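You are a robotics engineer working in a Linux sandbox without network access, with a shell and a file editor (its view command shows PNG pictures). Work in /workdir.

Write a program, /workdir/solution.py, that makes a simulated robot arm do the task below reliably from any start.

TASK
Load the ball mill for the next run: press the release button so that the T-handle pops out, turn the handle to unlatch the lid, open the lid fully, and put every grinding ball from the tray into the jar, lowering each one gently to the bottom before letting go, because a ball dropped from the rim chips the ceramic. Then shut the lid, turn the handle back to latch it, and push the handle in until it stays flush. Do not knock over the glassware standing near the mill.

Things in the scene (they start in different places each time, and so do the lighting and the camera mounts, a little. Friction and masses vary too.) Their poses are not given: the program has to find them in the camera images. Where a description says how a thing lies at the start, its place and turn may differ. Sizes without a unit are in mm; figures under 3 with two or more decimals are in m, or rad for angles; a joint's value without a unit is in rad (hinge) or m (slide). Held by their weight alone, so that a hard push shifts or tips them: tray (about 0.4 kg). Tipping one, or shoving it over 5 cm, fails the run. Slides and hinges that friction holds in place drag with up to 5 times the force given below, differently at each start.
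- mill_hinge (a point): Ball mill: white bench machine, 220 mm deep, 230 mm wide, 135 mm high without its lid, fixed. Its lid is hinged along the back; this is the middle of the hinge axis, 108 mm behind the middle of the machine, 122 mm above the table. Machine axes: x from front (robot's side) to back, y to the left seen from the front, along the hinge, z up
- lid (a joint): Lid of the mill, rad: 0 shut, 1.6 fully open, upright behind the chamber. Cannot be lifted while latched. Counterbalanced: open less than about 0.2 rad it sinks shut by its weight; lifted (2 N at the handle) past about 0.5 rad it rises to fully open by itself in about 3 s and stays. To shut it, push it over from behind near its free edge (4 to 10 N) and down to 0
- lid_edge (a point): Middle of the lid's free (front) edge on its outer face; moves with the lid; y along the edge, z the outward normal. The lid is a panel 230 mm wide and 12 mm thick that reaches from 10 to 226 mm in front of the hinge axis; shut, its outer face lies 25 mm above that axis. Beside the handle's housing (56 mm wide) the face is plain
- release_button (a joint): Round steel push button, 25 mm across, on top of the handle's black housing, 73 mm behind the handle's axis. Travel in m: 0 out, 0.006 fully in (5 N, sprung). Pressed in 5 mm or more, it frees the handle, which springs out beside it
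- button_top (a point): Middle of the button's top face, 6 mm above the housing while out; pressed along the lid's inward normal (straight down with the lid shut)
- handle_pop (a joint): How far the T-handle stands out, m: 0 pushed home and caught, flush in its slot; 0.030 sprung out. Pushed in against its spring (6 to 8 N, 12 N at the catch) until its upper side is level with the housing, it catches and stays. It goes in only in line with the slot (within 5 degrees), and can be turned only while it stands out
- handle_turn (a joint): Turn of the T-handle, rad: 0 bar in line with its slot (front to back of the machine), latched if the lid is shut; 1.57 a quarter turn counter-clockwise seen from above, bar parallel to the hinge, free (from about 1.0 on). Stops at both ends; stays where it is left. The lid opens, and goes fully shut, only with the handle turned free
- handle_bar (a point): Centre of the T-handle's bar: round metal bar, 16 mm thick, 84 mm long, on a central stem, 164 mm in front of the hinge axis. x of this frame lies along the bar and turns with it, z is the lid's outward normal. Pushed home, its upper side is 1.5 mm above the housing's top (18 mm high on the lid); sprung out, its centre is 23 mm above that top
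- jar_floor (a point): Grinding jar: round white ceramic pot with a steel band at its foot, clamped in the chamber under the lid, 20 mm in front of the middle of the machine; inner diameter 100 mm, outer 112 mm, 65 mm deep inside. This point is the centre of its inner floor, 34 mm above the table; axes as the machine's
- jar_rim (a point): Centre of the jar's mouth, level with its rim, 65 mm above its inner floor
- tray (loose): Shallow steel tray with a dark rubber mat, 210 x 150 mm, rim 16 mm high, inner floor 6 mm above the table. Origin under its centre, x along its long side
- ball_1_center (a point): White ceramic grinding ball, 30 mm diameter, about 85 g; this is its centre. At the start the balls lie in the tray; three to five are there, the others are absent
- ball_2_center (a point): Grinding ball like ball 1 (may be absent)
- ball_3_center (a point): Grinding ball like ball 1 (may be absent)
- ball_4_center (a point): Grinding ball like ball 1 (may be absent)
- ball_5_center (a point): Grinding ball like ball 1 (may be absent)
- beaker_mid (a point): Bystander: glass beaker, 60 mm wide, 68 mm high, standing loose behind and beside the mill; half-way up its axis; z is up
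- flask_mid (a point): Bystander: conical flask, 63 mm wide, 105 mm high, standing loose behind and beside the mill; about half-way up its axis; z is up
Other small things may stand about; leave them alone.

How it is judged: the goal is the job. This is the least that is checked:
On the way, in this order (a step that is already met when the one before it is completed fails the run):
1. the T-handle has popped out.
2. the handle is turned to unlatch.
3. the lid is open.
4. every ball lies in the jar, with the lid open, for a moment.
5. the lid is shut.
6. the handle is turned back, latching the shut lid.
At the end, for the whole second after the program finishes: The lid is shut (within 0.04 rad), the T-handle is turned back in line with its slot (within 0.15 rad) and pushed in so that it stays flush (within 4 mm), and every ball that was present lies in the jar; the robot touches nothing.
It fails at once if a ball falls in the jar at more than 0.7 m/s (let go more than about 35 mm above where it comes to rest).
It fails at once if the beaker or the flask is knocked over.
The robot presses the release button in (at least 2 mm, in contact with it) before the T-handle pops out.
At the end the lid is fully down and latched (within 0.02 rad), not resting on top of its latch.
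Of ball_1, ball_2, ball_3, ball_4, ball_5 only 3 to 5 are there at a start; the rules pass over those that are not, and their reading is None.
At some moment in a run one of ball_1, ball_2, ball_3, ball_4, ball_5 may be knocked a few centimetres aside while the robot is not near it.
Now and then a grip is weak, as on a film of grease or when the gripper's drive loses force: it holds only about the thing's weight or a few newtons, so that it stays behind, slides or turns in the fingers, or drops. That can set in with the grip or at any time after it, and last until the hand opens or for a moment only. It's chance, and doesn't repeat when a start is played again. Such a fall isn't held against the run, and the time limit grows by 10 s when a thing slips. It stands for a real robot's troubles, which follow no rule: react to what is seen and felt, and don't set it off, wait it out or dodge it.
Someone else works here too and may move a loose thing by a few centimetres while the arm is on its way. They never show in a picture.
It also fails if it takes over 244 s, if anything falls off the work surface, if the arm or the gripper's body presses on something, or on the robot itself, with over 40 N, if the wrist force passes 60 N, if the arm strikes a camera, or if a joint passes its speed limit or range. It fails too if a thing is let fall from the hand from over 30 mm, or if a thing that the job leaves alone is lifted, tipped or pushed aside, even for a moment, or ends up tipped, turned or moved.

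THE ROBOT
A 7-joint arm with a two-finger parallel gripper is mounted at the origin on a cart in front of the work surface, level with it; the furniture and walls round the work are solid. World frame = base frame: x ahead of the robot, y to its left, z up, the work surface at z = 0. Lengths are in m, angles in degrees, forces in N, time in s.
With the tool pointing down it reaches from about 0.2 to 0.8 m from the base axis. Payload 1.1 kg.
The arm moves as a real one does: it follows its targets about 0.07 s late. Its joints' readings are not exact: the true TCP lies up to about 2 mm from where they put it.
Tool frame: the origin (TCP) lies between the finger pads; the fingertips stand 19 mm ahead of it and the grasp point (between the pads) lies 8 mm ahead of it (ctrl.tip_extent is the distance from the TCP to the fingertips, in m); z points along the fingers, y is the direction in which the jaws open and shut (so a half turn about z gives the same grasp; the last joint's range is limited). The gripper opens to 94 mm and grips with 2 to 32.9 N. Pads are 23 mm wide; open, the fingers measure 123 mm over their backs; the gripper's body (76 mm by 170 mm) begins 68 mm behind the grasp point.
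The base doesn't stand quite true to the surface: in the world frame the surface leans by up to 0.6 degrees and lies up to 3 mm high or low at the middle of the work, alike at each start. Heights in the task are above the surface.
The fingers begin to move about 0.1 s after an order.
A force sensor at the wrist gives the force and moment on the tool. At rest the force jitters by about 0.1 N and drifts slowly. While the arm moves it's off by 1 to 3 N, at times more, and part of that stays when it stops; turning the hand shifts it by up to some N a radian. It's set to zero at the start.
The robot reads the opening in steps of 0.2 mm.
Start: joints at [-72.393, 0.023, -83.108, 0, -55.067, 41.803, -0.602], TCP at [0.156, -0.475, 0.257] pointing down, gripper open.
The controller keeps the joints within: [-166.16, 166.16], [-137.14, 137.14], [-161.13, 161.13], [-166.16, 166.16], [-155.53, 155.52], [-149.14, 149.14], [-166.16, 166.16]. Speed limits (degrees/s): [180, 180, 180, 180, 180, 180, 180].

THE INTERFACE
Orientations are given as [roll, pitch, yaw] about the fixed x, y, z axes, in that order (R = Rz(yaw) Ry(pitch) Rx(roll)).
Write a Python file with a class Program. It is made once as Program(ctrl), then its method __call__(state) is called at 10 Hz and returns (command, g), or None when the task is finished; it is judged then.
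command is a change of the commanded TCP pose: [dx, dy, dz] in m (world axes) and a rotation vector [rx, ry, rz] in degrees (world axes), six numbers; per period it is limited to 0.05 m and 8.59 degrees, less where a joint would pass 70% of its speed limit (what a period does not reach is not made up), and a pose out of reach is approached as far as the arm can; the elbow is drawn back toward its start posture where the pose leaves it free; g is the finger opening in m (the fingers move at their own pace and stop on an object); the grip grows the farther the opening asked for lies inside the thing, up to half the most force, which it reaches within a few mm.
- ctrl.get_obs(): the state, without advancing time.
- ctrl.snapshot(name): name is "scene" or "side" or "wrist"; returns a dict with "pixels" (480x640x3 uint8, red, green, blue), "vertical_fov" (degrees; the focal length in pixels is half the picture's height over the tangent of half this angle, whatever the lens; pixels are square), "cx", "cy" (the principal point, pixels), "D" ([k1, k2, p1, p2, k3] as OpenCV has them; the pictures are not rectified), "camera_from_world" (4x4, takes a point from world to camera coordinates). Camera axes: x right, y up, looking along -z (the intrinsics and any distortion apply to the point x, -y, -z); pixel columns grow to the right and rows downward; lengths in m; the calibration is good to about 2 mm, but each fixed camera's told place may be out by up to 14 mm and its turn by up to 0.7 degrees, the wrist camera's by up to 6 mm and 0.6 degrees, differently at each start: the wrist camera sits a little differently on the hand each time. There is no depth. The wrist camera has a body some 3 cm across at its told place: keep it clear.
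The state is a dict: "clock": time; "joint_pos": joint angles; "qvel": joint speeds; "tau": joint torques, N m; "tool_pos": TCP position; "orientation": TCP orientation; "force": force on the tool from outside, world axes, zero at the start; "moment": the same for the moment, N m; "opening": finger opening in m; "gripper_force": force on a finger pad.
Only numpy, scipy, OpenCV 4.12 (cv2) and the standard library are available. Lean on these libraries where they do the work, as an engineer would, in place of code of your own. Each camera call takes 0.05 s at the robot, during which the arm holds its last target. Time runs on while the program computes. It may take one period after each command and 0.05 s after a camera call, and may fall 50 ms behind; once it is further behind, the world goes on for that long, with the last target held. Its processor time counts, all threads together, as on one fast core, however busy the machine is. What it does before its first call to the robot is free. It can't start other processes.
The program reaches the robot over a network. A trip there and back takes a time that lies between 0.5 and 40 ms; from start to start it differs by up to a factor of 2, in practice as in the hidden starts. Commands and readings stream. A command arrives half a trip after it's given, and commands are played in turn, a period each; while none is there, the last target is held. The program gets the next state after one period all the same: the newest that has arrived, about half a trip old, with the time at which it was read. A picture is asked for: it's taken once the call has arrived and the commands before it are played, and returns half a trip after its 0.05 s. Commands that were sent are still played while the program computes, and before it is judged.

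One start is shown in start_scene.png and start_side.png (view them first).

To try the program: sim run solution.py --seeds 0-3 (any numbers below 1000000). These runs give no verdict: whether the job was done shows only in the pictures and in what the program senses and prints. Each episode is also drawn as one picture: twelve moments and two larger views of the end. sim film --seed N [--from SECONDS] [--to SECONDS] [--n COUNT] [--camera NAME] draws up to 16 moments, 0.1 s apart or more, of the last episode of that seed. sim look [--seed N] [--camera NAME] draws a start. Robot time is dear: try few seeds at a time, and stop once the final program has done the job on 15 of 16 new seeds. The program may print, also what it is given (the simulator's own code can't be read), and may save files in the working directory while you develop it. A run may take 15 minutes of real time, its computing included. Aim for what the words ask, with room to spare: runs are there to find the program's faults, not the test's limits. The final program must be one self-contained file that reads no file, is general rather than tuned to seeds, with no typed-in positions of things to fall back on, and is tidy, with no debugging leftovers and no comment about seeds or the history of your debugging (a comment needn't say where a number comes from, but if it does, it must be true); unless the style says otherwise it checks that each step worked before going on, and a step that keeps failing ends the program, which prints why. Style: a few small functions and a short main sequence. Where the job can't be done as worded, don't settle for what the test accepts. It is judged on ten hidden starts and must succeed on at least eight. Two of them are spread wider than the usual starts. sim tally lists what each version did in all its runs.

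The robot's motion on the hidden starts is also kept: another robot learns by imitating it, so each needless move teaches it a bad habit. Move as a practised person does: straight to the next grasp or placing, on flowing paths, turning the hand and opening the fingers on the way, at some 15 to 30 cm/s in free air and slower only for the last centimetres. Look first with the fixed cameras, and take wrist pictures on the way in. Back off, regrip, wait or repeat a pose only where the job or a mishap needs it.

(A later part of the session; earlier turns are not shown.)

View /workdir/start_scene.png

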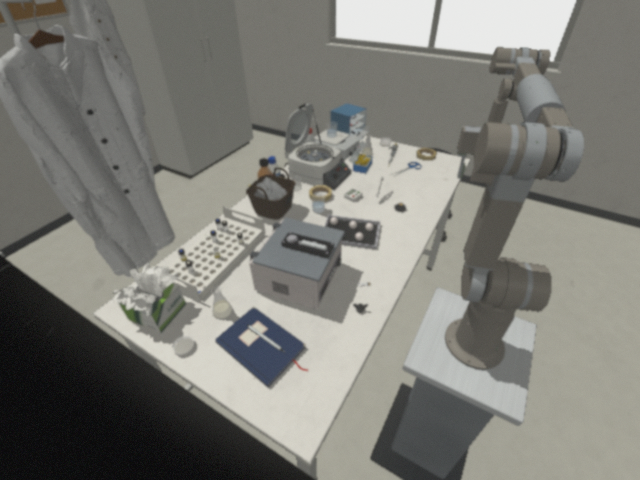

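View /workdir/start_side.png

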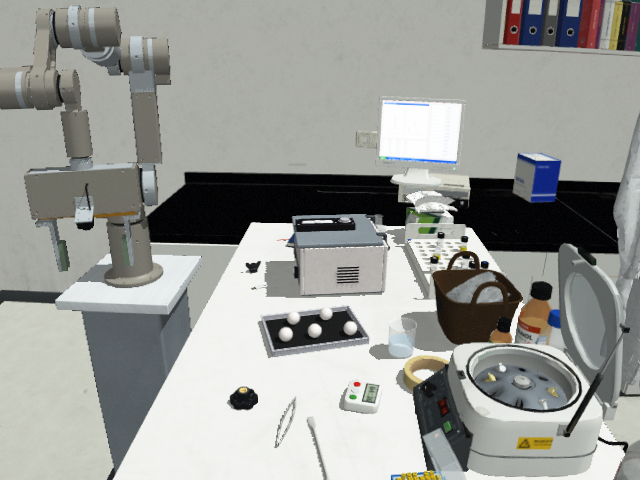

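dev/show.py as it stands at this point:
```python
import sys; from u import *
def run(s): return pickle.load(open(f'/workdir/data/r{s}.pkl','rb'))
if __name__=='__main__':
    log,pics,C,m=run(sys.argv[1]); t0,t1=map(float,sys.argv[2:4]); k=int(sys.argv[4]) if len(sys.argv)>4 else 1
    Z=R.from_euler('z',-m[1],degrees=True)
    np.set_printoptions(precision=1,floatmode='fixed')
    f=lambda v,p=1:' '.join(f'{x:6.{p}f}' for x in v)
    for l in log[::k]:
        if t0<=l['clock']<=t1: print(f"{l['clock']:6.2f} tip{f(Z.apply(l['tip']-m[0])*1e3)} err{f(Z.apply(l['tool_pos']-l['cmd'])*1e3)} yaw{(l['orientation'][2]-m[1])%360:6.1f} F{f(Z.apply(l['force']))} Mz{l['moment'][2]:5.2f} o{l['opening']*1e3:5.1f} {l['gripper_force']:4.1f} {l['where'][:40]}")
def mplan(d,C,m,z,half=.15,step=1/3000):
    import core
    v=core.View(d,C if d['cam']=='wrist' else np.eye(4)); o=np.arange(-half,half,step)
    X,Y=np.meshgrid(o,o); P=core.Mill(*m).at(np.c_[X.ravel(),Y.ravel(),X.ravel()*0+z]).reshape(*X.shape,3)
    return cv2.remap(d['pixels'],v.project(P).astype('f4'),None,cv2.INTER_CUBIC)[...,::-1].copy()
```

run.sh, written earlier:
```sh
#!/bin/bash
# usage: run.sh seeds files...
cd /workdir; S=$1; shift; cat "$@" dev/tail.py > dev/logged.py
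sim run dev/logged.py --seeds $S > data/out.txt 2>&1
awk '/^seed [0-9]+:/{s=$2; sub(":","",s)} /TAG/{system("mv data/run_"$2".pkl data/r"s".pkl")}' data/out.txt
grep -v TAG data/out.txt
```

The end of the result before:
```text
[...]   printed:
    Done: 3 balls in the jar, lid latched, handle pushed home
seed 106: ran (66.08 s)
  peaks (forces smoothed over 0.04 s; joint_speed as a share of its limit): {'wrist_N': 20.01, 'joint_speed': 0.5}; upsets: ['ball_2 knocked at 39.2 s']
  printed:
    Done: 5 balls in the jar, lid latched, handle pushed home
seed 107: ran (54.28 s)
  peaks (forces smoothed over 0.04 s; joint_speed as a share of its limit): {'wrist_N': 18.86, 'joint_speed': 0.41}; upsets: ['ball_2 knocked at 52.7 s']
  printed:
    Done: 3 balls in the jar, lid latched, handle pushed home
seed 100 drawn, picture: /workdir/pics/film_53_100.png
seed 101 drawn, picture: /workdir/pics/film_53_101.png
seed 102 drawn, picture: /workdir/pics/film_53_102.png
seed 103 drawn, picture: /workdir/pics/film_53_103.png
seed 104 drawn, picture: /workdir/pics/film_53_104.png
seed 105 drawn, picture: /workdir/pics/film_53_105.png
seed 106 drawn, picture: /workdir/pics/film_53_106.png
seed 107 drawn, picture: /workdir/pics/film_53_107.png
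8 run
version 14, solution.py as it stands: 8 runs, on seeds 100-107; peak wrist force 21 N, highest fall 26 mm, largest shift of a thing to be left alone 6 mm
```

```bash
cd /workdir; cat > dev/ends.py <<'E'
import sys,glob,cv2,numpy as np
T=[]
for s in sys.argv[1:]:
    f=sorted(glob.glob(f'/workdir/pics/film_*_{s}.png'),key=lambda p:int(p.split('_')[-2]))[-1]; im=cv2.imread(f)
    t=np.hstack([cv2.resize(im[450:675,900:1200][40:200,70:230],(360,360),interpolation=cv2.INTER_CUBIC),cv2.resize(im[675:,:600],(480,360)),cv2.resize(im[675:,600:][150:350,200:400],(360,360),interpolation=cv2.INTER_CUBIC)])
    cv2.putText(t,s,(5,25),0,.9,(0,0,255),2); T.append(t)
cv2.imwrite('/workdir/pics/g.png',np.vstack([np.hstack(T[i:i+2]) for i in range(0,len(T),2)]))
E
python3 dev/ends.py 100 101 102 103 104 105 106 107; sim film --seed 103 --from 13 --to 40 --n 16 --camera wrist;  sim film --seed 107 --from 13 --to 40 --n 16 --camera wrist
```

View /workdir/pics/g.png

```text
picture: /workdir/pics/part_1_103.png
picture: /workdir/pics/part_2_107.png
```

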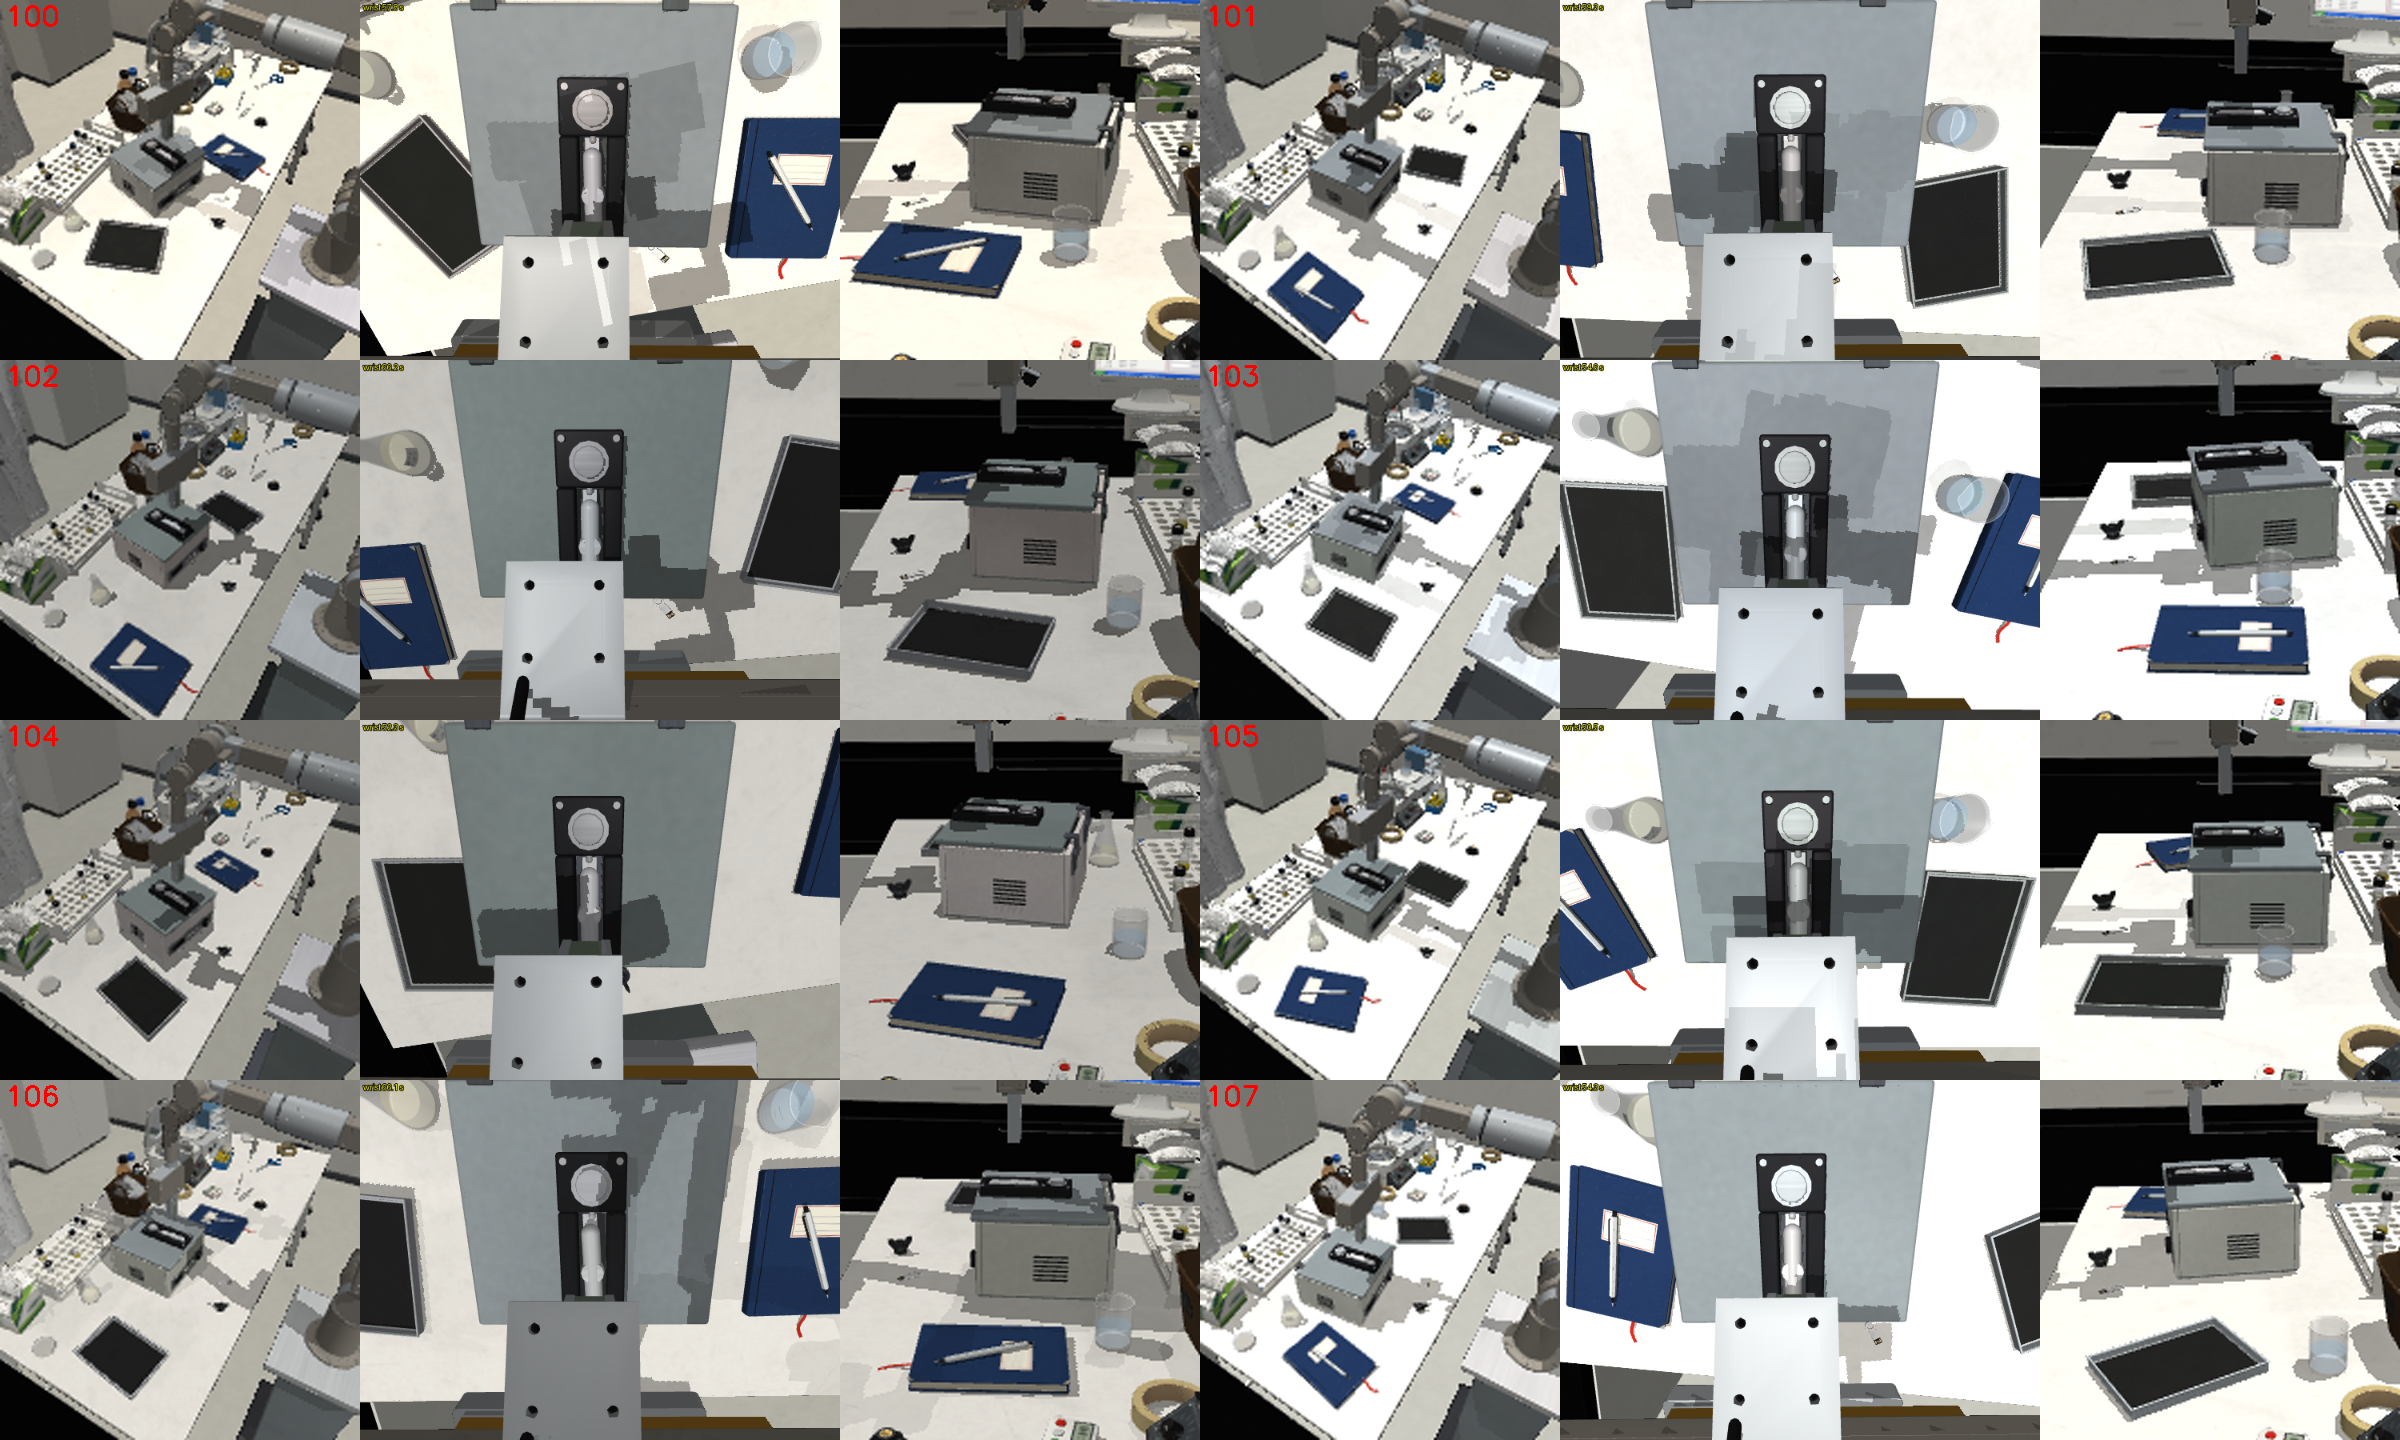

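View /workdir/pics/part_1_103.png

View /workdir/pics/part_2_107.png

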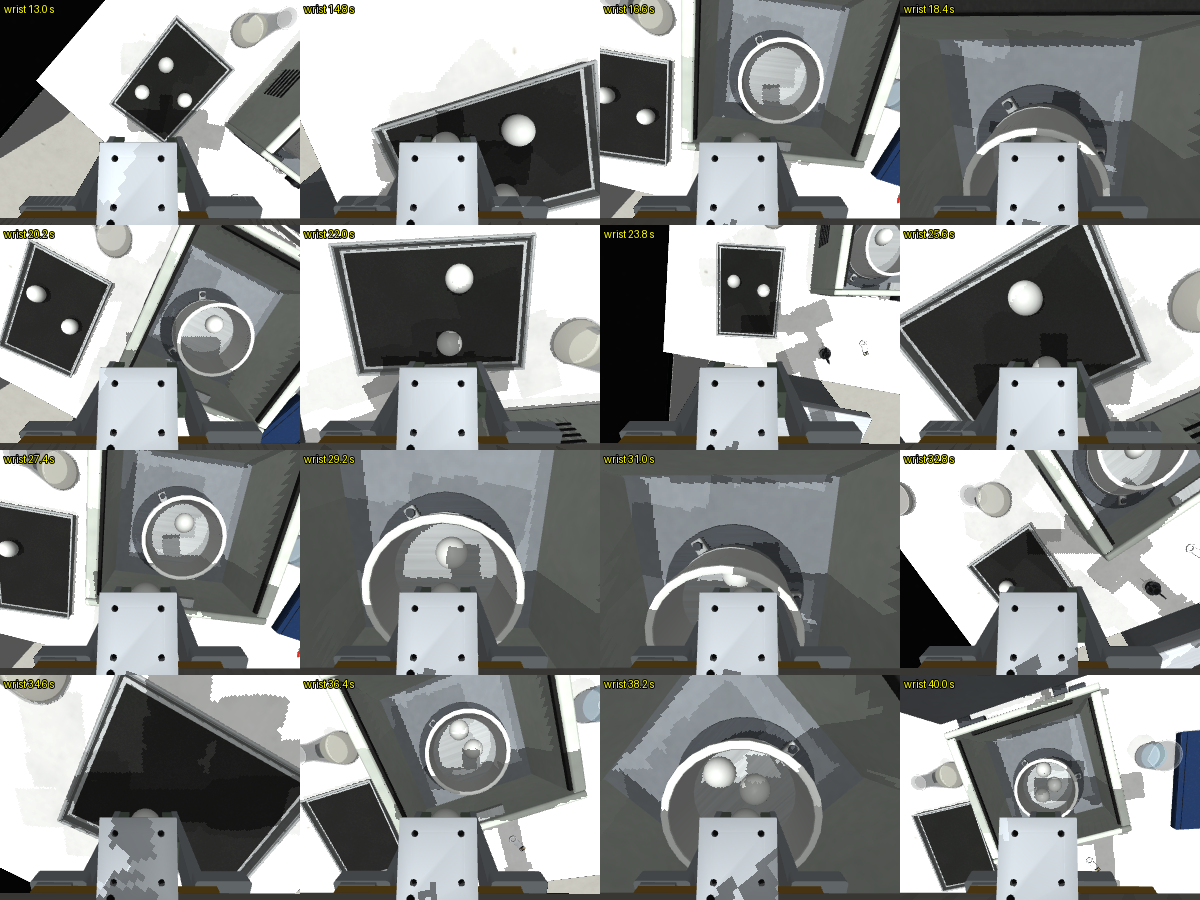

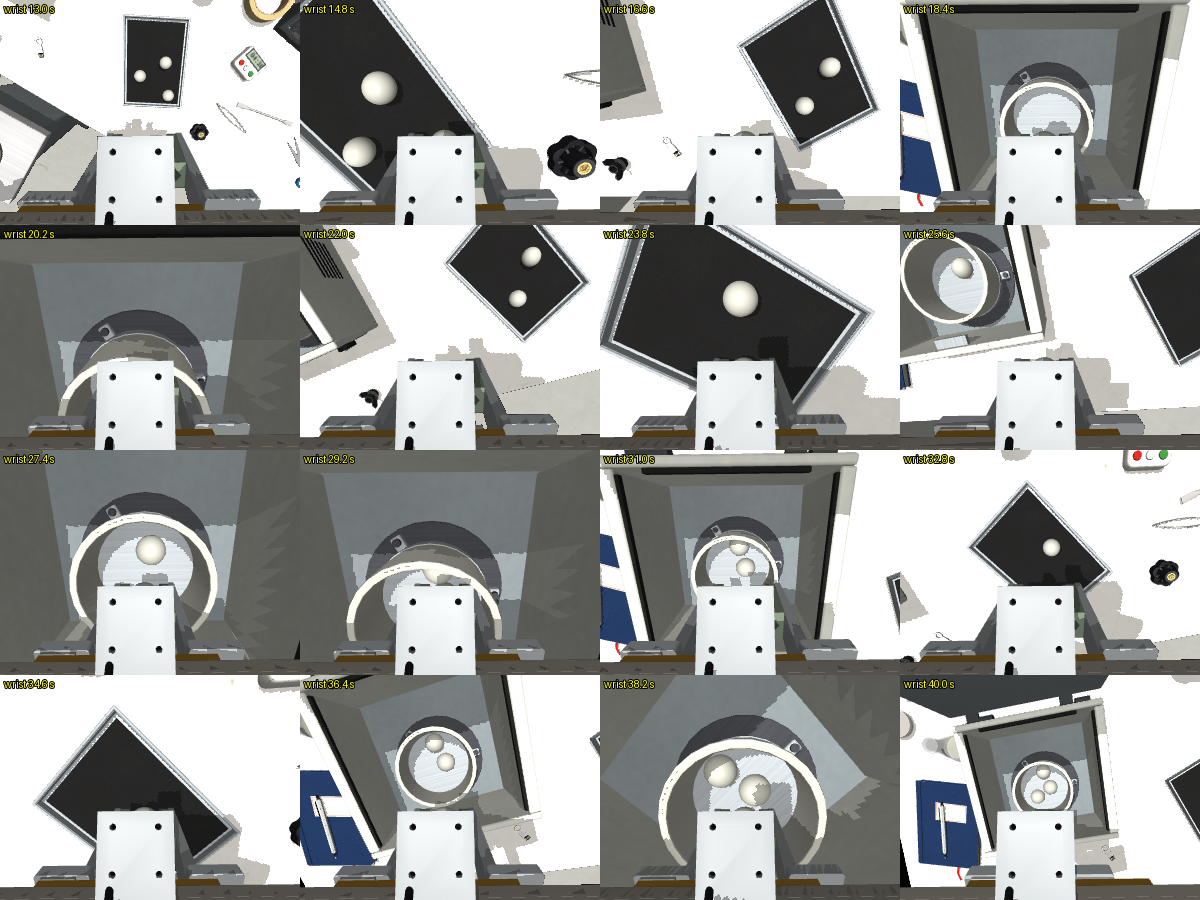

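```bash
cd /workdir; sim film --seed 103 --from 20.4 --to 22.5 --n 16 --camera wrist
```

View /workdir/pics/part_3_103.png

```text
picture: /workdir/pics/part_3_103.png
```

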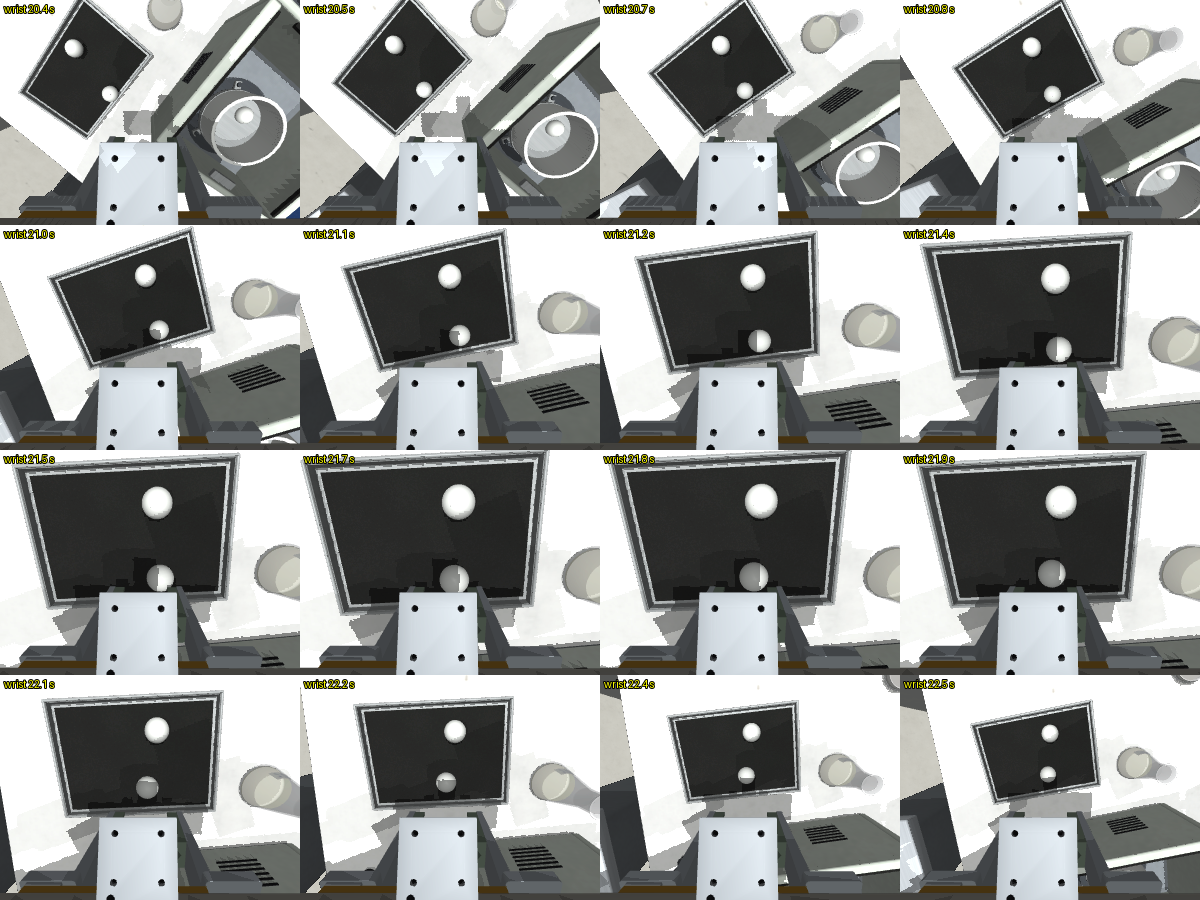

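```bash
cd /workdir; for s in 102 106; do echo "# $s" > dev/tag.py; dev/run.sh $s solution.py dev/tag.py | grep -v -e refit -e balls_in_tray; sim tally | tail -2 | head -1; done
cd dev; cat > t21.py <<'E'
from show import *
o=[]
for s in [8,9,10,11,12,13,14,15,16,17,18,19,20,21,102,106]:
    log=run(s)[0]
    for i in range(1,len(log)):
        if log[i]['where']=='load/pick/until' and log[i-1]['where']=='load/pick/go':
            r=log[i]['force'][2]; F=[l['force'][2] for l in log[i:i+12] if l['tip'][2]>.022 and 'pick' in l['where']]
            o.append((round(max(F)-r,1),round(r,1),round(max(F),1)))
print(len(o),[tuple(map(float,x)) for x in sorted(o)[::-1][:8]])
E
python3 t21.py
```

```text
seed 102: ran (68.01 s, 0.23 s of it while the program computed)
  peaks (forces smoothed over 0.04 s; joint_speed as a share of its limit): {'wrist_N': 19.56, 'joint_speed': 0.48}; upsets: ['ball_3 knocked at 9.4 s']
  printed:
    2.8 measure_mill ([584, 41, -2], np.float64(-5.6))
    5.0   press [17.4, -0.1, 163.9] [-3.  -0.2 12.5]
    12.4 plan_placing ((17, -17), (17, -17), -45, 'pre', [])
    14.7 read 1.56
    16.8 plan_placing ((17, -17), (17, -17), -45, 'balls', [])
    19.1   press [-2.9, -17.2, 38.7] [-0.5  0.5  4.4]
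    19.2 plan_placing ((-17, 17), (13, 5), -45, 'pre', [(17, -17)])
    24.4 plan_placing ((-23, 6), (-23, 6), -15, 'balls', [(1, -33)])
    26.7   press [-42.6, 6.0, 39.7] [-0.4 -0.6  3.2]
    26.8 plan_placing ((-10, -7), (-10, -7), -45, 'pre', [(1, -33), (-23, 6)])
    32.6 plan_placing ((-11, -8), (-11, -8), -45, 'balls', [(-24, 5), (1, -33)])
    34.6   press [-31.0, -8.5, 42.1] [-1.8 -1.1  9.3]
    34.7 plan_placing ((18, 13), (5, 3), 30, 'pre', [(-32, 14), (3, -35), (-11, -8)])
    42.1 plan_placing ((17, 17), (4, 4), 45, 'balls', [(-27, 17), (-11, -10), (6, -36)])
    45.4   press [-14.5, 4.0, 41.8] [ 1.9  1.8 13.2]
    45.5 plan_placing ((17, 17), (17, 17), 45, 'pre', [(-34, 6), (-17, -17), (6, -34), (4, 4)])
    51.1 plan_placing ((17, 17), (17, 17), 45, 'balls', [(4, 1), (3, -34), (-32, 9), (-27, -21)])
    53.1   press [1.2, 19.1, 44.1] [5.4 5.4 1.8]
    59.1   press [-77.7, -65.7, 147.1] [-1.5  0.5  7.1]
    65.3   press [-55.7, -0.6, 164.3] [-3.9  0.7 15.5]
    Done: 5 balls in the jar, lid latched, handle pushed home
    {'find_mill': 3, 'pop_handle': 13, 'turn_handle': 7, 'open_lid': 6, 'load/survey': 3, 'load/pick': 13, 'load/put': 13, 'load/go': 16, 'shut_lid': 8, 'latch_lid': 8, 'stow_handle': 18, '': 0}
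seed 102 drawn, picture: /workdir/pics/film_54_102.png
1 run
version 14, solution.py as it stands: 8 runs, on seeds 100-107; peak wrist force 21 N, highest fall 26 mm, largest shift of a thing to be left alone 6 mm
seed 106: ran (73.26 s, 0.42 s of it while the program computed)
  peaks (forces smoothed over 0.04 s; joint_speed as a share of its limit): {'wrist_N': 19.95, 'joint_speed': 0.5}; upsets: ['ball_2 knocked at 39.2 s']
  printed:
    2.6 measure_mill ([595, -11, -2], np.float64(-1.2))
    4.7   press [17.3, -0.2, 164.2] [-2.9 -0.9 10.1]
    12.2 plan_placing ((17, -17), (17, -17), -45, 'pre', [])
    14.6 read 1.58
    16.5 plan_placing ((17, -17), (17, -17), -45, 'balls', [])
    18.5   press [-3.1, -17.5, 42.0] [-1.7 -1.1  8.6]
    18.6 plan_placing ((-17, 17), (13, 5), -45, 'pre', [(17, -17)])
    24.8 plan_placing ((-24, 0), (-24, 0), 0, 'balls', [(6, -26)])
    27.1   press [-43.0, -0.5, 43.0] [-2.6 -0.1 11.2]
    27.2 plan_placing ((-8, -11), (-8, -11), -45, 'pre', [(6, -26), (-24, 0)])
    32.7 plan_placing ((-8, -11), (-8, -11), -45, 'balls', [(-22, 0), (6, -26)])
    34.7   press [-28.0, -11.7, 42.8] [-3.  -1.5 10.9]
    34.8 plan_placing ((17, 17), (4, 4), 45, 'pre', [(-31, 8), (13, -32), (-8, -11)])
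    40.7 plan_placing ((-17, 17), (10, 10), -45, 'balls', [(-15, -13), (30, -14), (7, -35)])
    44.0   press [-34.8, 16.9, 43.7] [-0.9  2.7  4.3]
    44.1 plan_placing ((-20, 12), (-20, 12), -30, 'pre', [(-14, -32), (34, -7), (16, -31), (10, 10)])
    49.5 plan_placing ((-15, 13), (-15, 13), -45, 'balls', [(-19, 17), (33, -3), (-7, -11), (17, -30)])
    51.4 plan_placing ((-13, -5), (-13, -5), -45, 'balls', [(-23, 17), (34, -3), (-7, -12), (17, -30)])
    53.2 plan_placing ((7, 13), (7, 13), 15, 'balls', [(34, -3), (-12, -11), (-23, 17), (18, -29)])
    56.2 plan_placing ((0, 14), (0, 14), 15, 'balls', [(14, -30), (-19, -13), (32, -1), (-30, 16)])
    58.3   press [-18.9, 13.6, 43.3] [-2.5  0.8 11.4]
    64.4   press [-77.9, -67.0, 147.3] [-2.4 -0.8  7.9]
    70.6   press [-55.9, -0.9, 164.5] [-4.8 -0.4 16.1]
    Done: 5 balls in the jar, lid latched, handle pushed home
    {'find_mill': 2, 'pop_handle': 12, 'turn_handle': 6, 'open_lid': 9, 'load/survey': 4, 'load/pick': 4, 'load/put': 22, 'load/go': 1, 'shut_lid': 8, 'latch_lid': 9, 'stow_handle': 18, '': 1}
seed 106 drawn, picture: /workdir/pics/film_55_106.png
1 run
version 15, dev/logged.py: 1 runs, on seeds 102; peak wrist force 20 N, highest fall 1 mm, largest shift of a thing to be left alone 9 mm
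70 [(4.7, -1.5, 3.2), (2.9, -1.4, 1.5), (2.8, -1.0, 1.8), (2.3, 0.4, 2.7), (2.0, -0.9, 1.1), (1.8, -0.8, 1.0), (1.8, -1.1, 0.7), (1.7, -0.2, 1.5)]
```

```bash
cd /workdir; sim tally | tail -2; cd dev; python3 show.py 106 42 45.5; python3 show.py 106 50 59 
```

```text
version 15, dev/logged.py: 1 runs, on seeds 102; peak wrist force 20 N, highest fall 1 mm, largest shift of a thing to be left alone 9 mm
version 16, dev/logged.py: 1 runs, on seeds 106; peak wrist force 20 N, highest fall 2 mm, largest shift of a thing to be left alone 0 mm
 42.04 tip -30.5   -7.4  142.5 err   0.8   -9.4   12.5 yaw 163.0 F  -1.2   -0.1   -1.0 Mz-0.01 o 28.9 16.4 load/put/until
 42.14 tip -29.2   -4.8  138.9 err   1.1   -9.2   13.3 yaw 156.1 F  -0.5   -1.0   -0.3 Mz-0.01 o 28.9 16.4 load/put/until
 42.24 tip -27.8   -2.2  135.1 err   1.9   -8.9   15.5 yaw 149.4 F   0.5   -0.4    0.5 Mz-0.00 o 28.9 16.4 load/put/until
 42.34 tip -26.7    0.3  130.2 err   3.2   -8.5   19.0 yaw 143.6 F  -0.8   -0.6    0.8 Mz-0.01 o 28.9 16.4 load/put/until
 42.44 tip -26.1    2.5  123.5 err   4.9   -8.3   22.9 yaw 139.1 F  -0.6    0.2   -0.2 Mz 0.00 o 28.9 16.4 load/put/until
 42.54 tip -26.4    4.6  114.3 err   6.3   -8.2   25.2 yaw 136.2 F  -0.8   -0.8    0.2 Mz-0.01 o 28.9 16.4 load/put/lower/until
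 42.64 tip -27.6    7.0  102.9 err   6.7   -7.6   24.4 yaw 134.9 F  -0.9   -0.2    0.8 Mz-0.00 o 28.9 16.5 load/put/lower/until
 42.74 tip -30.8   10.5   89.5 err   4.9   -5.4   19.2 yaw 134.6 F  -0.1   -0.2   -0.7 Mz-0.01 o 28.9 16.4 load/put/lower/until
 42.84 tip -34.1   13.7   77.7 err   2.3   -2.8   13.1 yaw 134.8 F  -0.2    0.3   -0.4 Mz-0.01 o 28.9 16.4 load/put/lower/until
 42.94 tip -35.8   15.8   69.4 err   0.9   -0.9    9.1 yaw 134.9 F  -0.6   -0.2   -0.2 Mz-0.02 o 28.9 16.5 load/put/lower/until
 43.04 tip -36.3   16.3   64.0 err   0.4   -0.4    7.2 yaw 135.0 F  -0.7   -0.1   -0.7 Mz-0.01 o 28.9 16.5 load/put/lower/until
 43.14 tip -36.4   16.6   60.0 err   0.3   -0.2    6.5 yaw 135.0 F  -0.2   -0.1   -0.6 Mz-0.01 o 28.9 16.5 load/put/lower/until
 43.24 tip -36.4   16.5   56.6 err   0.3   -0.2    5.7 yaw 135.0 F  -0.9   -0.6    0.5 Mz-0.01 o 28.9 17.0 load/put/lower/until
 43.34 tip -36.6   16.6   53.6 err  -0.1   -0.1    4.5 yaw 135.0 F  -0.7    0.3   -0.5 Mz-0.01 o 28.9 16.8 load/put/lower/until
 43.44 tip -36.9   16.6   51.1 err  -1.3    0.2    2.9 yaw 135.0 F  -1.2    0.7    0.5 Mz-0.02 o 28.9 17.0 load/put/lower/until
 43.54 tip -36.3   16.6   49.4 err  -2.4    0.6    1.7 yaw 135.0 F  -1.2    0.4   -0.1 Mz-0.02 o 28.9 16.8 load/put/lower/until
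 43.64 tip -36.3   16.6   47.4 err  -4.9    1.2   -0.0 yaw 135.0 F  -1.5    0.2    1.3 Mz-0.03 o 28.9 16.7 load/put/lower/until
 43.74 tip -36.3   16.6   44.8 err  -7.8    2.0   -2.3 yaw 135.0 F  -0.9   -0.0    0.1 Mz-0.02 o 28.9 16.7 load/put/lower/until
 43.84 tip -34.8   16.8   44.4 err   2.1   -0.5   -0.0 yaw 135.1 F  -4.4    3.7   -0.7 Mz-0.10 o 29.1 18.2 load/put/lower/wait
 43.94 tip -34.5   16.9   43.9 err   2.5   -0.4    0.4 yaw 135.1 F  -3.5    6.0    2.2 Mz-0.09 o 29.1 17.8 load/put/lower/_press/press
 44.04 tip -34.8   16.9   43.7 err   2.0   -0.3    0.1 yaw 135.1 F  -1.0    2.7    4.3 Mz-0.03 o 29.1 16.8 load/put/wait
 44.14 tip -34.8   16.9   43.7 err   1.9   -0.2   -0.4 yaw 135.0 F  -0.9    2.5    5.1 Mz-0.04 o 29.1 16.8 load/put/go
 44.24 tip -35.7   16.1   43.0 err   0.7   -0.7   -2.6 yaw 135.0 F  -0.0   -0.0    0.5 Mz-0.00 o 33.3  0.0 load/put/go
 44.34 tip -35.7   16.0   43.8 err   0.1   -0.3   -4.8 yaw 135.1 F   0.5    0.1    0.3 Mz-0.01 o 33.9  0.0 load/put/go
 44.44 tip -35.3   16.0   45.6 err  -0.3    0.5   -9.2 yaw 135.1 F   0.1   -0.5   -0.1 Mz-0.01 o 34.1  0.0 load/go
 44.54 tip -37.0   16.0   48.0 err  -2.6    1.3  -17.6 yaw 135.1 F  -0.3   -0.5    0.4 Mz-0.01 o 34.1  0.0 load/go
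 44.64 tip -37.6   15.9   55.6 err  -3.7    1.8  -26.5 yaw 135.1 F  -0.7    0.4   -1.1 Mz-0.02 o 34.1  0.0 load/go
 44.74 tip -35.7   16.0   70.0 err  -2.2    2.1  -33.8 yaw 135.2 F   0.6    0.6    1.0 Mz-0.00 o 34.1  0.0 load/go
 44.84 tip -34.4   16.0   89.8 err  -0.9    0.1  -37.0 yaw 135.3 F  -0.8   -0.8    1.5 Mz-0.01 o 34.1  0.0 load/pick/go
 44.94 tip -33.3   15.5  113.5 err   0.4   -6.8  -33.6 yaw 135.2 F  -0.2    0.1    0.3 Mz-0.00 o 34.1  0.0 load/pick/go
 45.04 tip -32.6   15.5  136.7 err   1.6  -19.5  -23.9 yaw 135.1 F  -1.0   -1.0   -0.3 Mz-0.01 o 40.6  0.0 load/pick/go
 45.14 tip -32.4   21.2  155.1 err   2.6  -32.8  -12.2 yaw 135.2 F  -0.0   -0.1    0.3 Mz 0.00 o 41.8  0.0 load/pick/go
 45.24 tip -33.1   36.7  165.8 err   3.0  -40.7   -3.8 yaw 135.9 F   0.4   -0.2    1.6 Mz-0.01 o 42.0  0.0 load/pick/go
 45.34 tip -34.3   58.0  170.9 err   2.9  -44.9    1.3 yaw 136.9 F   0.0   -0.5   -1.8 Mz-0.01 o 42.0  0.0 load/pick/go
 45.44 tip -35.5   82.3  175.0 err   2.9  -46.0    5.4 yaw 138.0 F  -0.1   -0.8   -0.5 Mz 0.00 o 42.0  0.0 load/pick/go
 50.00 tip -44.2   13.5  161.2 err  -7.6    2.8   22.7 yaw 145.8 F   0.4    0.8   -2.0 Mz-0.00 o 28.9 16.4 load/put/until
 50.10 tip -39.8   11.5  151.2 err  -7.2    2.6   24.8 yaw 142.9 F  -0.3    0.9   -1.3 Mz-0.01 o 28.9 16.4 load/put/until
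 50.20 tip -35.4    9.5  139.5 err  -4.8    1.4   25.5 yaw 140.0 F  -0.4    1.2   -1.0 Mz-0.02 o 28.9 16.4 load/put/until
 50.30 tip -32.0    8.0  127.0 err  -1.5   -0.5   25.8 yaw 137.6 F   0.8   -0.3   -0.4 Mz-0.01 o 28.9 16.4 load/put/until
 50.40 tip -30.3    7.6  114.1 err   1.3   -2.0   25.0 yaw 136.0 F  -0.3    0.3   -0.4 Mz-0.01 o 28.9 16.4 load/put/lower/until
 50.50 tip -30.6    7.6  100.2 err   2.6   -3.3   21.6 yaw 135.2 F  -0.4    0.3   -0.7 Mz 0.00 o 28.9 16.5 load/put/lower/until
 50.60 tip -32.4    7.5   87.2 err   2.0   -4.3   16.7 yaw 134.8 F   0.6    0.5    0.2 Mz-0.00 o 28.9 16.4 load/put/lower/until
 50.70 tip -34.2    7.5   76.6 err   0.9   -4.8   11.9 yaw 134.7 F   0.5    0.4    0.1 Mz 0.00 o 28.9 16.5 load/put/lower/until
 50.80 tip -32.5    7.7   71.1 err  -0.2   -0.0   -2.1 yaw 134.6 F   0.9   -0.9   16.5 Mz-0.01 o 28.9 16.4 load/put/until
 50.90 tip -30.0    8.0   71.0 err   2.0    0.1   -8.7 yaw 134.6 F   1.7   -1.5   10.5 Mz-0.01 o 28.9 16.5 load/put/until
 51.00 tip -32.9    8.0   72.5 err  -0.6   -0.6  -19.8 yaw 134.9 F  -0.1   -0.8   -1.7 Mz 0.01 o 28.9 16.4 load/put/until
 51.10 tip -36.2    8.0   76.8 err  -2.4   -2.7  -34.0 yaw 134.9 F  -0.9    0.7   -1.5 Mz-0.01 o 28.9 16.4 load/put/until
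 51.20 tip -36.2    8.0   91.9 err   0.1   -6.1  -39.2 yaw 134.9 F  -1.2    0.8   -1.2 Mz-0.00 o 28.9 16.4 load/put/until
 51.30 tip -35.4    8.8  115.1 err   4.0   -9.4  -33.8 yaw 134.8 F  -0.6   -0.0   -1.0 Mz 0.00 o 28.9 16.4 load/put/until
 51.40 tip -36.5   12.8  138.0 err   5.3   -8.4  -21.5 yaw 134.8 F   0.6    1.5   -0.4 Mz-0.01 o 28.9 16.5 load/put/until
 51.55 tip -39.0   18.2  155.6 err   3.4   -3.5   -6.6 yaw 134.9 F   0.1    0.1   -0.8 Mz-0.01 o 28.9 16.4 load/put/until
 51.65 tip -42.1   20.6  161.4 err  -1.2    1.5    3.2 yaw 135.0 F  -0.7    0.4   -0.8 Mz 0.01 o 28.9 16.4 load/put/until
 51.75 tip -42.1   21.0  162.9 err  -4.6    7.0   13.5 yaw 135.0 F  -1.1    0.1   -0.9 Mz-0.01 o 28.9 16.4 load/put/until
 51.85 tip -40.8   20.7  161.2 err  -7.1   12.3   22.7 yaw 135.3 F  -0.1    1.2   -0.1 Mz-0.00 o 28.9 16.4 load/put/until
 51.95 tip -34.3   16.2  153.2 err  -3.9   13.0   26.8 yaw 135.4 F  -0.1    0.1    0.1 Mz-0.01 o 28.9 16.4 load/put/until
 52.05 tip -30.0    9.2  140.1 err  -1.2    9.6   26.0 yaw 135.3 F  -0.8   -0.6   -0.6 Mz-0.01 o 28.9 16.5 load/put/until
 52.15 tip -28.6    3.0  124.8 err   0.2    5.5   23.5 yaw 135.1 F   1.1   -1.2   -1.1 Mz 0.00 o 28.9 16.5 load/put/until
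 52.25 tip -28.3   -1.1  110.6 err   1.6    2.4   21.4 yaw 135.0 F   0.2   -0.8    0.8 Mz-0.00 o 28.9 16.5 load/put/lower/until
 52.35 tip -29.0   -3.2   97.6 err   2.2    0.7   18.9 yaw 135.0 F   1.4   -0.8   -1.8 Mz-0.01 o 28.9 16.5 load/put/lower/until
 52.45 tip -30.4   -4.2   85.8 err   1.8    0.2   15.4 yaw 135.0 F  -0.1    0.0   -0.4 Mz-0.00 o 28.9 16.4 load/put/lower/until
 52.55 tip -31.9   -4.6   76.0 err   0.9   -0.1   11.4 yaw 135.0 F  -0.1    0.0   -1.8 Mz 0.00 o 28.9 16.4 load/put/lower/until
 52.65 tip -31.9   -4.3   70.8 err  -0.1   -0.0   -2.3 yaw 135.0 F  -4.1    3.8   21.2 Mz-0.01 o 28.9 16.5 load/put/until
 52.75 tip -30.1   -3.7   70.9 err   1.2    0.4   -9.0 yaw 135.0 F  -2.7    3.8   19.9 Mz 0.00 o 28.9 16.5 load/put/until
 52.85 tip -31.1   -3.9   71.7 err   0.3   -1.0  -21.4 yaw 135.0 F   0.0    0.4    3.7 Mz-0.00 o 28.9 16.5 load/put/until
 52.95 tip -35.4   -3.8   75.4 err  -2.5   -4.6  -36.7 yaw 135.0 F  -1.1    0.8   -2.8 Mz 0.00 o 28.9 16.4 load/put/until
 53.05 tip -35.5   -3.8   92.1 err  -0.0  -10.5  -40.3 yaw 134.8 F  -0.2    0.3   -3.7 Mz-0.01 o 28.9 16.4 load/put/until
 53.15 tip -34.3   -1.3  116.5 err   4.5  -15.1  -33.4 yaw 134.5 F  -0.4    1.5   -0.9 Mz 0.01 o 28.9 16.5 load/put/until
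 53.25 tip -35.8    6.0  139.4 err   5.9  -13.6  -21.2 yaw 134.6 F   0.3   -1.3   -0.9 Mz-0.00 o 28.9 16.4 load/put/until
 53.40 tip -38.7   15.4  156.6 err   4.1   -7.4   -8.0 yaw 135.1 F   0.3    0.4   -0.6 Mz-0.01 o 28.9 16.5 load/put/until
 53.50 tip -42.4   20.7  162.7 err  -0.2   -2.3   -1.0 yaw 136.1 F  -0.4   -0.1   -1.1 Mz-0.00 o 28.9 16.4 load/put/until
 53.60 tip -42.4   23.1  165.6 err  -2.6    1.6    5.9 yaw 138.5 F   0.2   -0.6   -1.2 Mz-0.02 o 28.9 16.4 load/put/until
 53.70 tip -42.3   23.3  165.8 err  -5.4    3.6   10.8 yaw 142.5 F   0.1   -0.7   -1.0 Mz-0.01 o 28.9 16.4 load/put/until
 53.80 tip -41.7   23.3  163.7 err  -7.9    5.7   14.0 yaw 148.1 F  -1.1   -0.1   -0.4 Mz-0.02 o 28.9 16.4 load/put/until
 53.90 tip -38.7   23.4  158.8 err  -8.1    7.8   14.3 yaw 154.6 F  -0.6   -0.5   -0.6 Mz-0.02 o 28.9 16.4 load/put/until
 54.00 tip -35.7   22.7  153.4 err  -8.2    9.1   14.1 yaw 161.4 F   0.2   -0.8   -0.1 Mz-0.01 o 28.9 16.4 load/put/until
 54.10 tip -32.6   20.8  148.1 err  -8.1    9.3   14.1 yaw 168.0 F  -1.4    0.2   -1.0 Mz-0.02 o 28.9 16.4 load/put/until
 54.20 tip -29.4   18.8  143.0 err  -7.8    9.1   14.8 yaw 174.7 F   0.9   -0.4   -1.4 Mz-0.00 o 28.9 16.4 load/put/until
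 54.30 tip -26.1   16.8  137.6 err  -7.1    8.4   16.6 yaw 181.1 F  -0.5    0.6   -0.8 Mz-0.01 o 28.9 16.4 load/put/until
 54.40 tip -23.1   15.1  131.5 err  -6.0    7.1   19.7 yaw 186.8 F  -0.7   -1.1    0.0 Mz 0.01 o 28.9 16.4 load/put/until
 54.50 tip -19.3   14.1  125.2 err  -3.6    5.5   24.4 yaw 191.1 F  -1.4    0.0   -0.9 Mz 0.00 o 28.9 16.4 load/put/until
 54.60 tip -14.6   14.0  118.4 err  -0.0    4.2   29.2 yaw 193.8 F  -0.3   -1.6   -0.1 Mz-0.00 o 28.9 16.4 load/put/lower/until
 54.70 tip -12.2   14.0  107.2 err   1.6    2.9   28.6 yaw 195.1 F  -0.5   -0.4    0.4 Mz-0.01 o 28.9 16.4 load/put/lower/until
 54.80 tip -12.7   14.0   92.1 err   0.8    1.9   21.7 yaw 195.3 F  -0.4   -0.7   -1.4 Mz-0.01 o 28.9 16.5 load/put/lower/until
 54.90 tip -13.5   13.7   78.9 err  -0.2    1.1   14.3 yaw 195.3 F  -0.8   -0.5   -0.9 Mz-0.01 o 28.9 16.4 load/put/lower/until
 55.00 tip -13.5   12.9   69.9 err  -0.3    0.2    9.5 yaw 195.2 F   0.1   -0.2   -1.1 Mz-0.02 o 28.9 16.4 load/put/lower/until
 55.10 tip -13.2   12.5   64.2 err  -0.0   -0.3    7.2 yaw 195.1 F  -0.2   -0.3   -1.2 Mz-0.02 o 28.9 16.4 load/put/lower/until
 55.20 tip -13.0   12.2   60.3 err   0.2   -0.5    6.8 yaw 195.1 F  -0.6   -0.2   -0.5 Mz 0.01 o 28.9 16.4 load/put/lower/until
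 55.30 tip -13.1   12.1   57.1 err   0.1   -0.7    6.7 yaw 195.0 F  -1.7   -0.3    0.0 Mz-0.03 o 28.9 17.7 load/put/lower/until
 55.40 tip -13.9   12.0   54.0 err  -0.7   -0.8    6.1 yaw 195.0 F  -3.0   -0.7    4.1 Mz-0.07 o 28.9 19.4 load/put/lower/until
 55.50 tip -15.3   11.8   51.0 err   0.1    0.1   -2.3 yaw 194.9 F -12.8   -2.2   12.0 Mz-0.25 o 28.9 24.9 load/put/until
 55.60 tip -16.9   11.5   48.8 err  -1.4   -0.0  -11.3 yaw 194.9 F  -5.8   -0.8    3.2 Mz-0.11 o 28.9 19.9 load/put/until
 55.70 tip -16.9   10.9   49.8 err  -1.4   -0.0  -23.9 yaw 194.9 F  -3.1   -0.9   -0.9 Mz-0.07 o 28.9 18.4 load/put/until
 55.80 tip -18.4   10.6   56.6 err  -1.1    1.1  -36.7 yaw 194.9 F  -0.8   -0.6   -1.6 Mz-0.01 o 28.9 16.4 load/put/until
 55.90 tip -18.9    9.9   74.5 err   3.4    3.3  -41.2 yaw 195.0 F   0.1   -0.1   -0.8 Mz 0.00 o 28.9 16.5 load/put/until
 56.00 tip -19.3    7.9   99.3 err  10.9    5.6  -37.4 yaw 195.0 F  -0.3   -2.2   -0.3 Mz-0.01 o 28.9 16.4 load/put/until
 56.10 tip -23.9    4.5  123.8 err  15.7    7.0  -28.6 yaw 195.0 F   0.1   -1.1   -0.1 Mz-0.01 o 28.9 16.4 load/put/until
 56.20 tip -31.8    0.1  144.3 err  15.0    6.0  -16.7 yaw 195.0 F   0.5   -0.5   -1.6 Mz-0.01 o 28.9 16.5 load/put/until
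 56.36 tip -38.2   -4.5  161.5 err  11.0    2.5   -1.1 yaw 195.0 F  -0.8   -0.4   -2.2 Mz-0.00 o 28.9 16.4 load/put/until
 56.46 tip -45.0   -7.0  165.5 err   1.5   -1.2    7.3 yaw 195.0 F  -0.9   -1.0   -0.7 Mz-0.02 o 28.9 16.5 load/put/until
 56.56 tip -47.5   -7.6  164.9 err  -7.3   -4.9   15.5 yaw 195.0 F  -1.8   -0.3   -0.8 Mz-0.01 o 28.9 16.5 load/put/until
 56.66 tip -46.3   -7.7  160.4 err -13.1   -8.3   21.9 yaw 194.9 F  -0.9   -0.5   -0.4 Mz 0.00 o 28.9 16.4 load/put/until
 56.76 tip -40.8   -6.7  146.8 err -13.9  -10.5   20.4 yaw 194.6 F  -0.7   -0.8   -1.4 Mz-0.01 o 28.9 16.5 load/put/until
 56.86 tip -34.5   -2.6  132.4 err -11.8   -9.1   18.4 yaw 194.7 F   0.0   -1.0   -2.1 Mz-0.01 o 28.9 16.4 load/put/until
 56.96 tip -27.3    1.9  120.3 err  -6.8   -6.8   18.9 yaw 194.8 F  -0.2   -0.4   -0.2 Mz-0.01 o 28.9 16.5 load/put/until
 57.06 tip -21.7    5.5  109.7 err  -2.0   -4.9   20.5 yaw 194.9 F  -1.1   -1.1    0.0 Mz-0.00 o 28.9 16.5 load/put/lower/until
 57.16 tip -16.4    8.3  100.8 err   3.1   -3.6   22.1 yaw 195.0 F  -0.4   -1.1   -0.6 Mz 0.00 o 28.9 16.5 load/put/lower/until
 57.26 tip -16.8   10.3   88.7 err   2.6   -2.7   18.2 yaw 195.0 F   0.3    0.2   -0.3 Mz 0.01 o 28.9 16.4 load/put/lower/until
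 57.36 tip -18.5   11.7   77.4 err   1.0   -1.8   12.7 yaw 195.0 F  -1.0    0.8   -1.0 Mz-0.02 o 28.9 16.4 load/put/lower/until
 57.46 tip -19.1   12.6   69.4 err   0.4   -1.1    8.9 yaw 195.0 F  -0.8   -1.2   -0.5 Mz-0.03 o 28.9 16.5 load/put/lower/until
 57.56 tip -19.2   13.2   64.1 err   0.4   -0.5    7.1 yaw 195.0 F  -1.0   -0.8   -0.7 Mz-0.01 o 28.9 16.4 load/put/lower/until
 57.66 tip -19.1   13.5   60.2 err   0.4   -0.2    6.7 yaw 195.0 F  -0.5   -0.5   -0.2 Mz-0.00 o 28.9 16.4 load/put/lower/until
 57.76 tip -19.1   13.5   56.9 err   0.4   -0.2    6.4 yaw 195.0 F  -0.6   -0.1   -0.1 Mz-0.01 o 28.9 16.5 load/put/lower/until
 57.86 tip -19.2   13.5   53.4 err   0.3   -0.2    5.6 yaw 195.0 F  -0.8   -0.6   -0.1 Mz-0.00 o 28.9 16.5 load/put/lower/until
 57.96 tip -18.9   13.5   50.6 err   0.6   -0.2    6.4 yaw 195.0 F  -0.4   -0.4    0.4 Mz 0.01 o 28.9 16.7 load/put/lower/_press/press
 58.06 tip -19.0   13.5   47.6 err   0.6   -0.2    6.3 yaw 195.0 F   0.1   -0.7   -0.6 Mz 0.00 o 28.9 16.6 load/put/lower/_press/press
 58.16 tip -19.3   13.5   44.0 err   0.3   -0.2    4.1 yaw 195.0 F   0.3    0.3   -0.2 Mz 0.01 o 28.9 16.6 load/put/lower/_press/press
 58.26 tip -18.9   13.6   43.3 err   0.7   -0.1    3.4 yaw 195.0 F  -2.5    0.8   11.4 Mz-0.01 o 28.9 16.5 load/put/wait
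 58.36 tip -18.7   13.6   43.3 err   0.8   -0.0    2.9 yaw 195.0 F  -3.2    1.3   11.8 Mz-0.00 o 28.9 16.5 load/put/go
 58.46 tip -18.9   13.5   41.6 err   0.6    0.1   -0.3 yaw 195.0 F  -0.9   -0.3    0.3 Mz 0.00 o 33.3  0.0 load/put/go
 58.56 tip -19.2   13.5   41.0 err   0.3    0.6   -3.8 yaw 195.0 F  -0.6   -0.5   -0.3 Mz-0.00 o 33.9  0.0 load/put/go
 58.66 tip -19.3   13.5   41.0 err   0.2    1.2  -10.1 yaw 195.0 F  -0.0   -0.3   -0.3 Mz-0.00 o 34.1  0.1 shut_lid/go
 58.76 tip -21.7   13.5   41.2 err  -1.9    1.8  -20.9 yaw 195.0 F   0.8   -0.4   -0.7 Mz-0.01 o 34.1  0.2 shut_lid/go
 58.86 tip -24.6   13.4   47.6 err  -4.7    2.2  -31.6 yaw 195.1 F  -1.0   -0.5   -0.2 Mz-0.00 o 34.1  0.0 shut_lid/go
 58.96 tip -22.8   13.5   63.5 err  -3.0    2.4  -38.0 yaw 195.2 F  -1.0   -0.1    0.3 Mz-0.01 o 34.1  0.0 shut_lid/go
```

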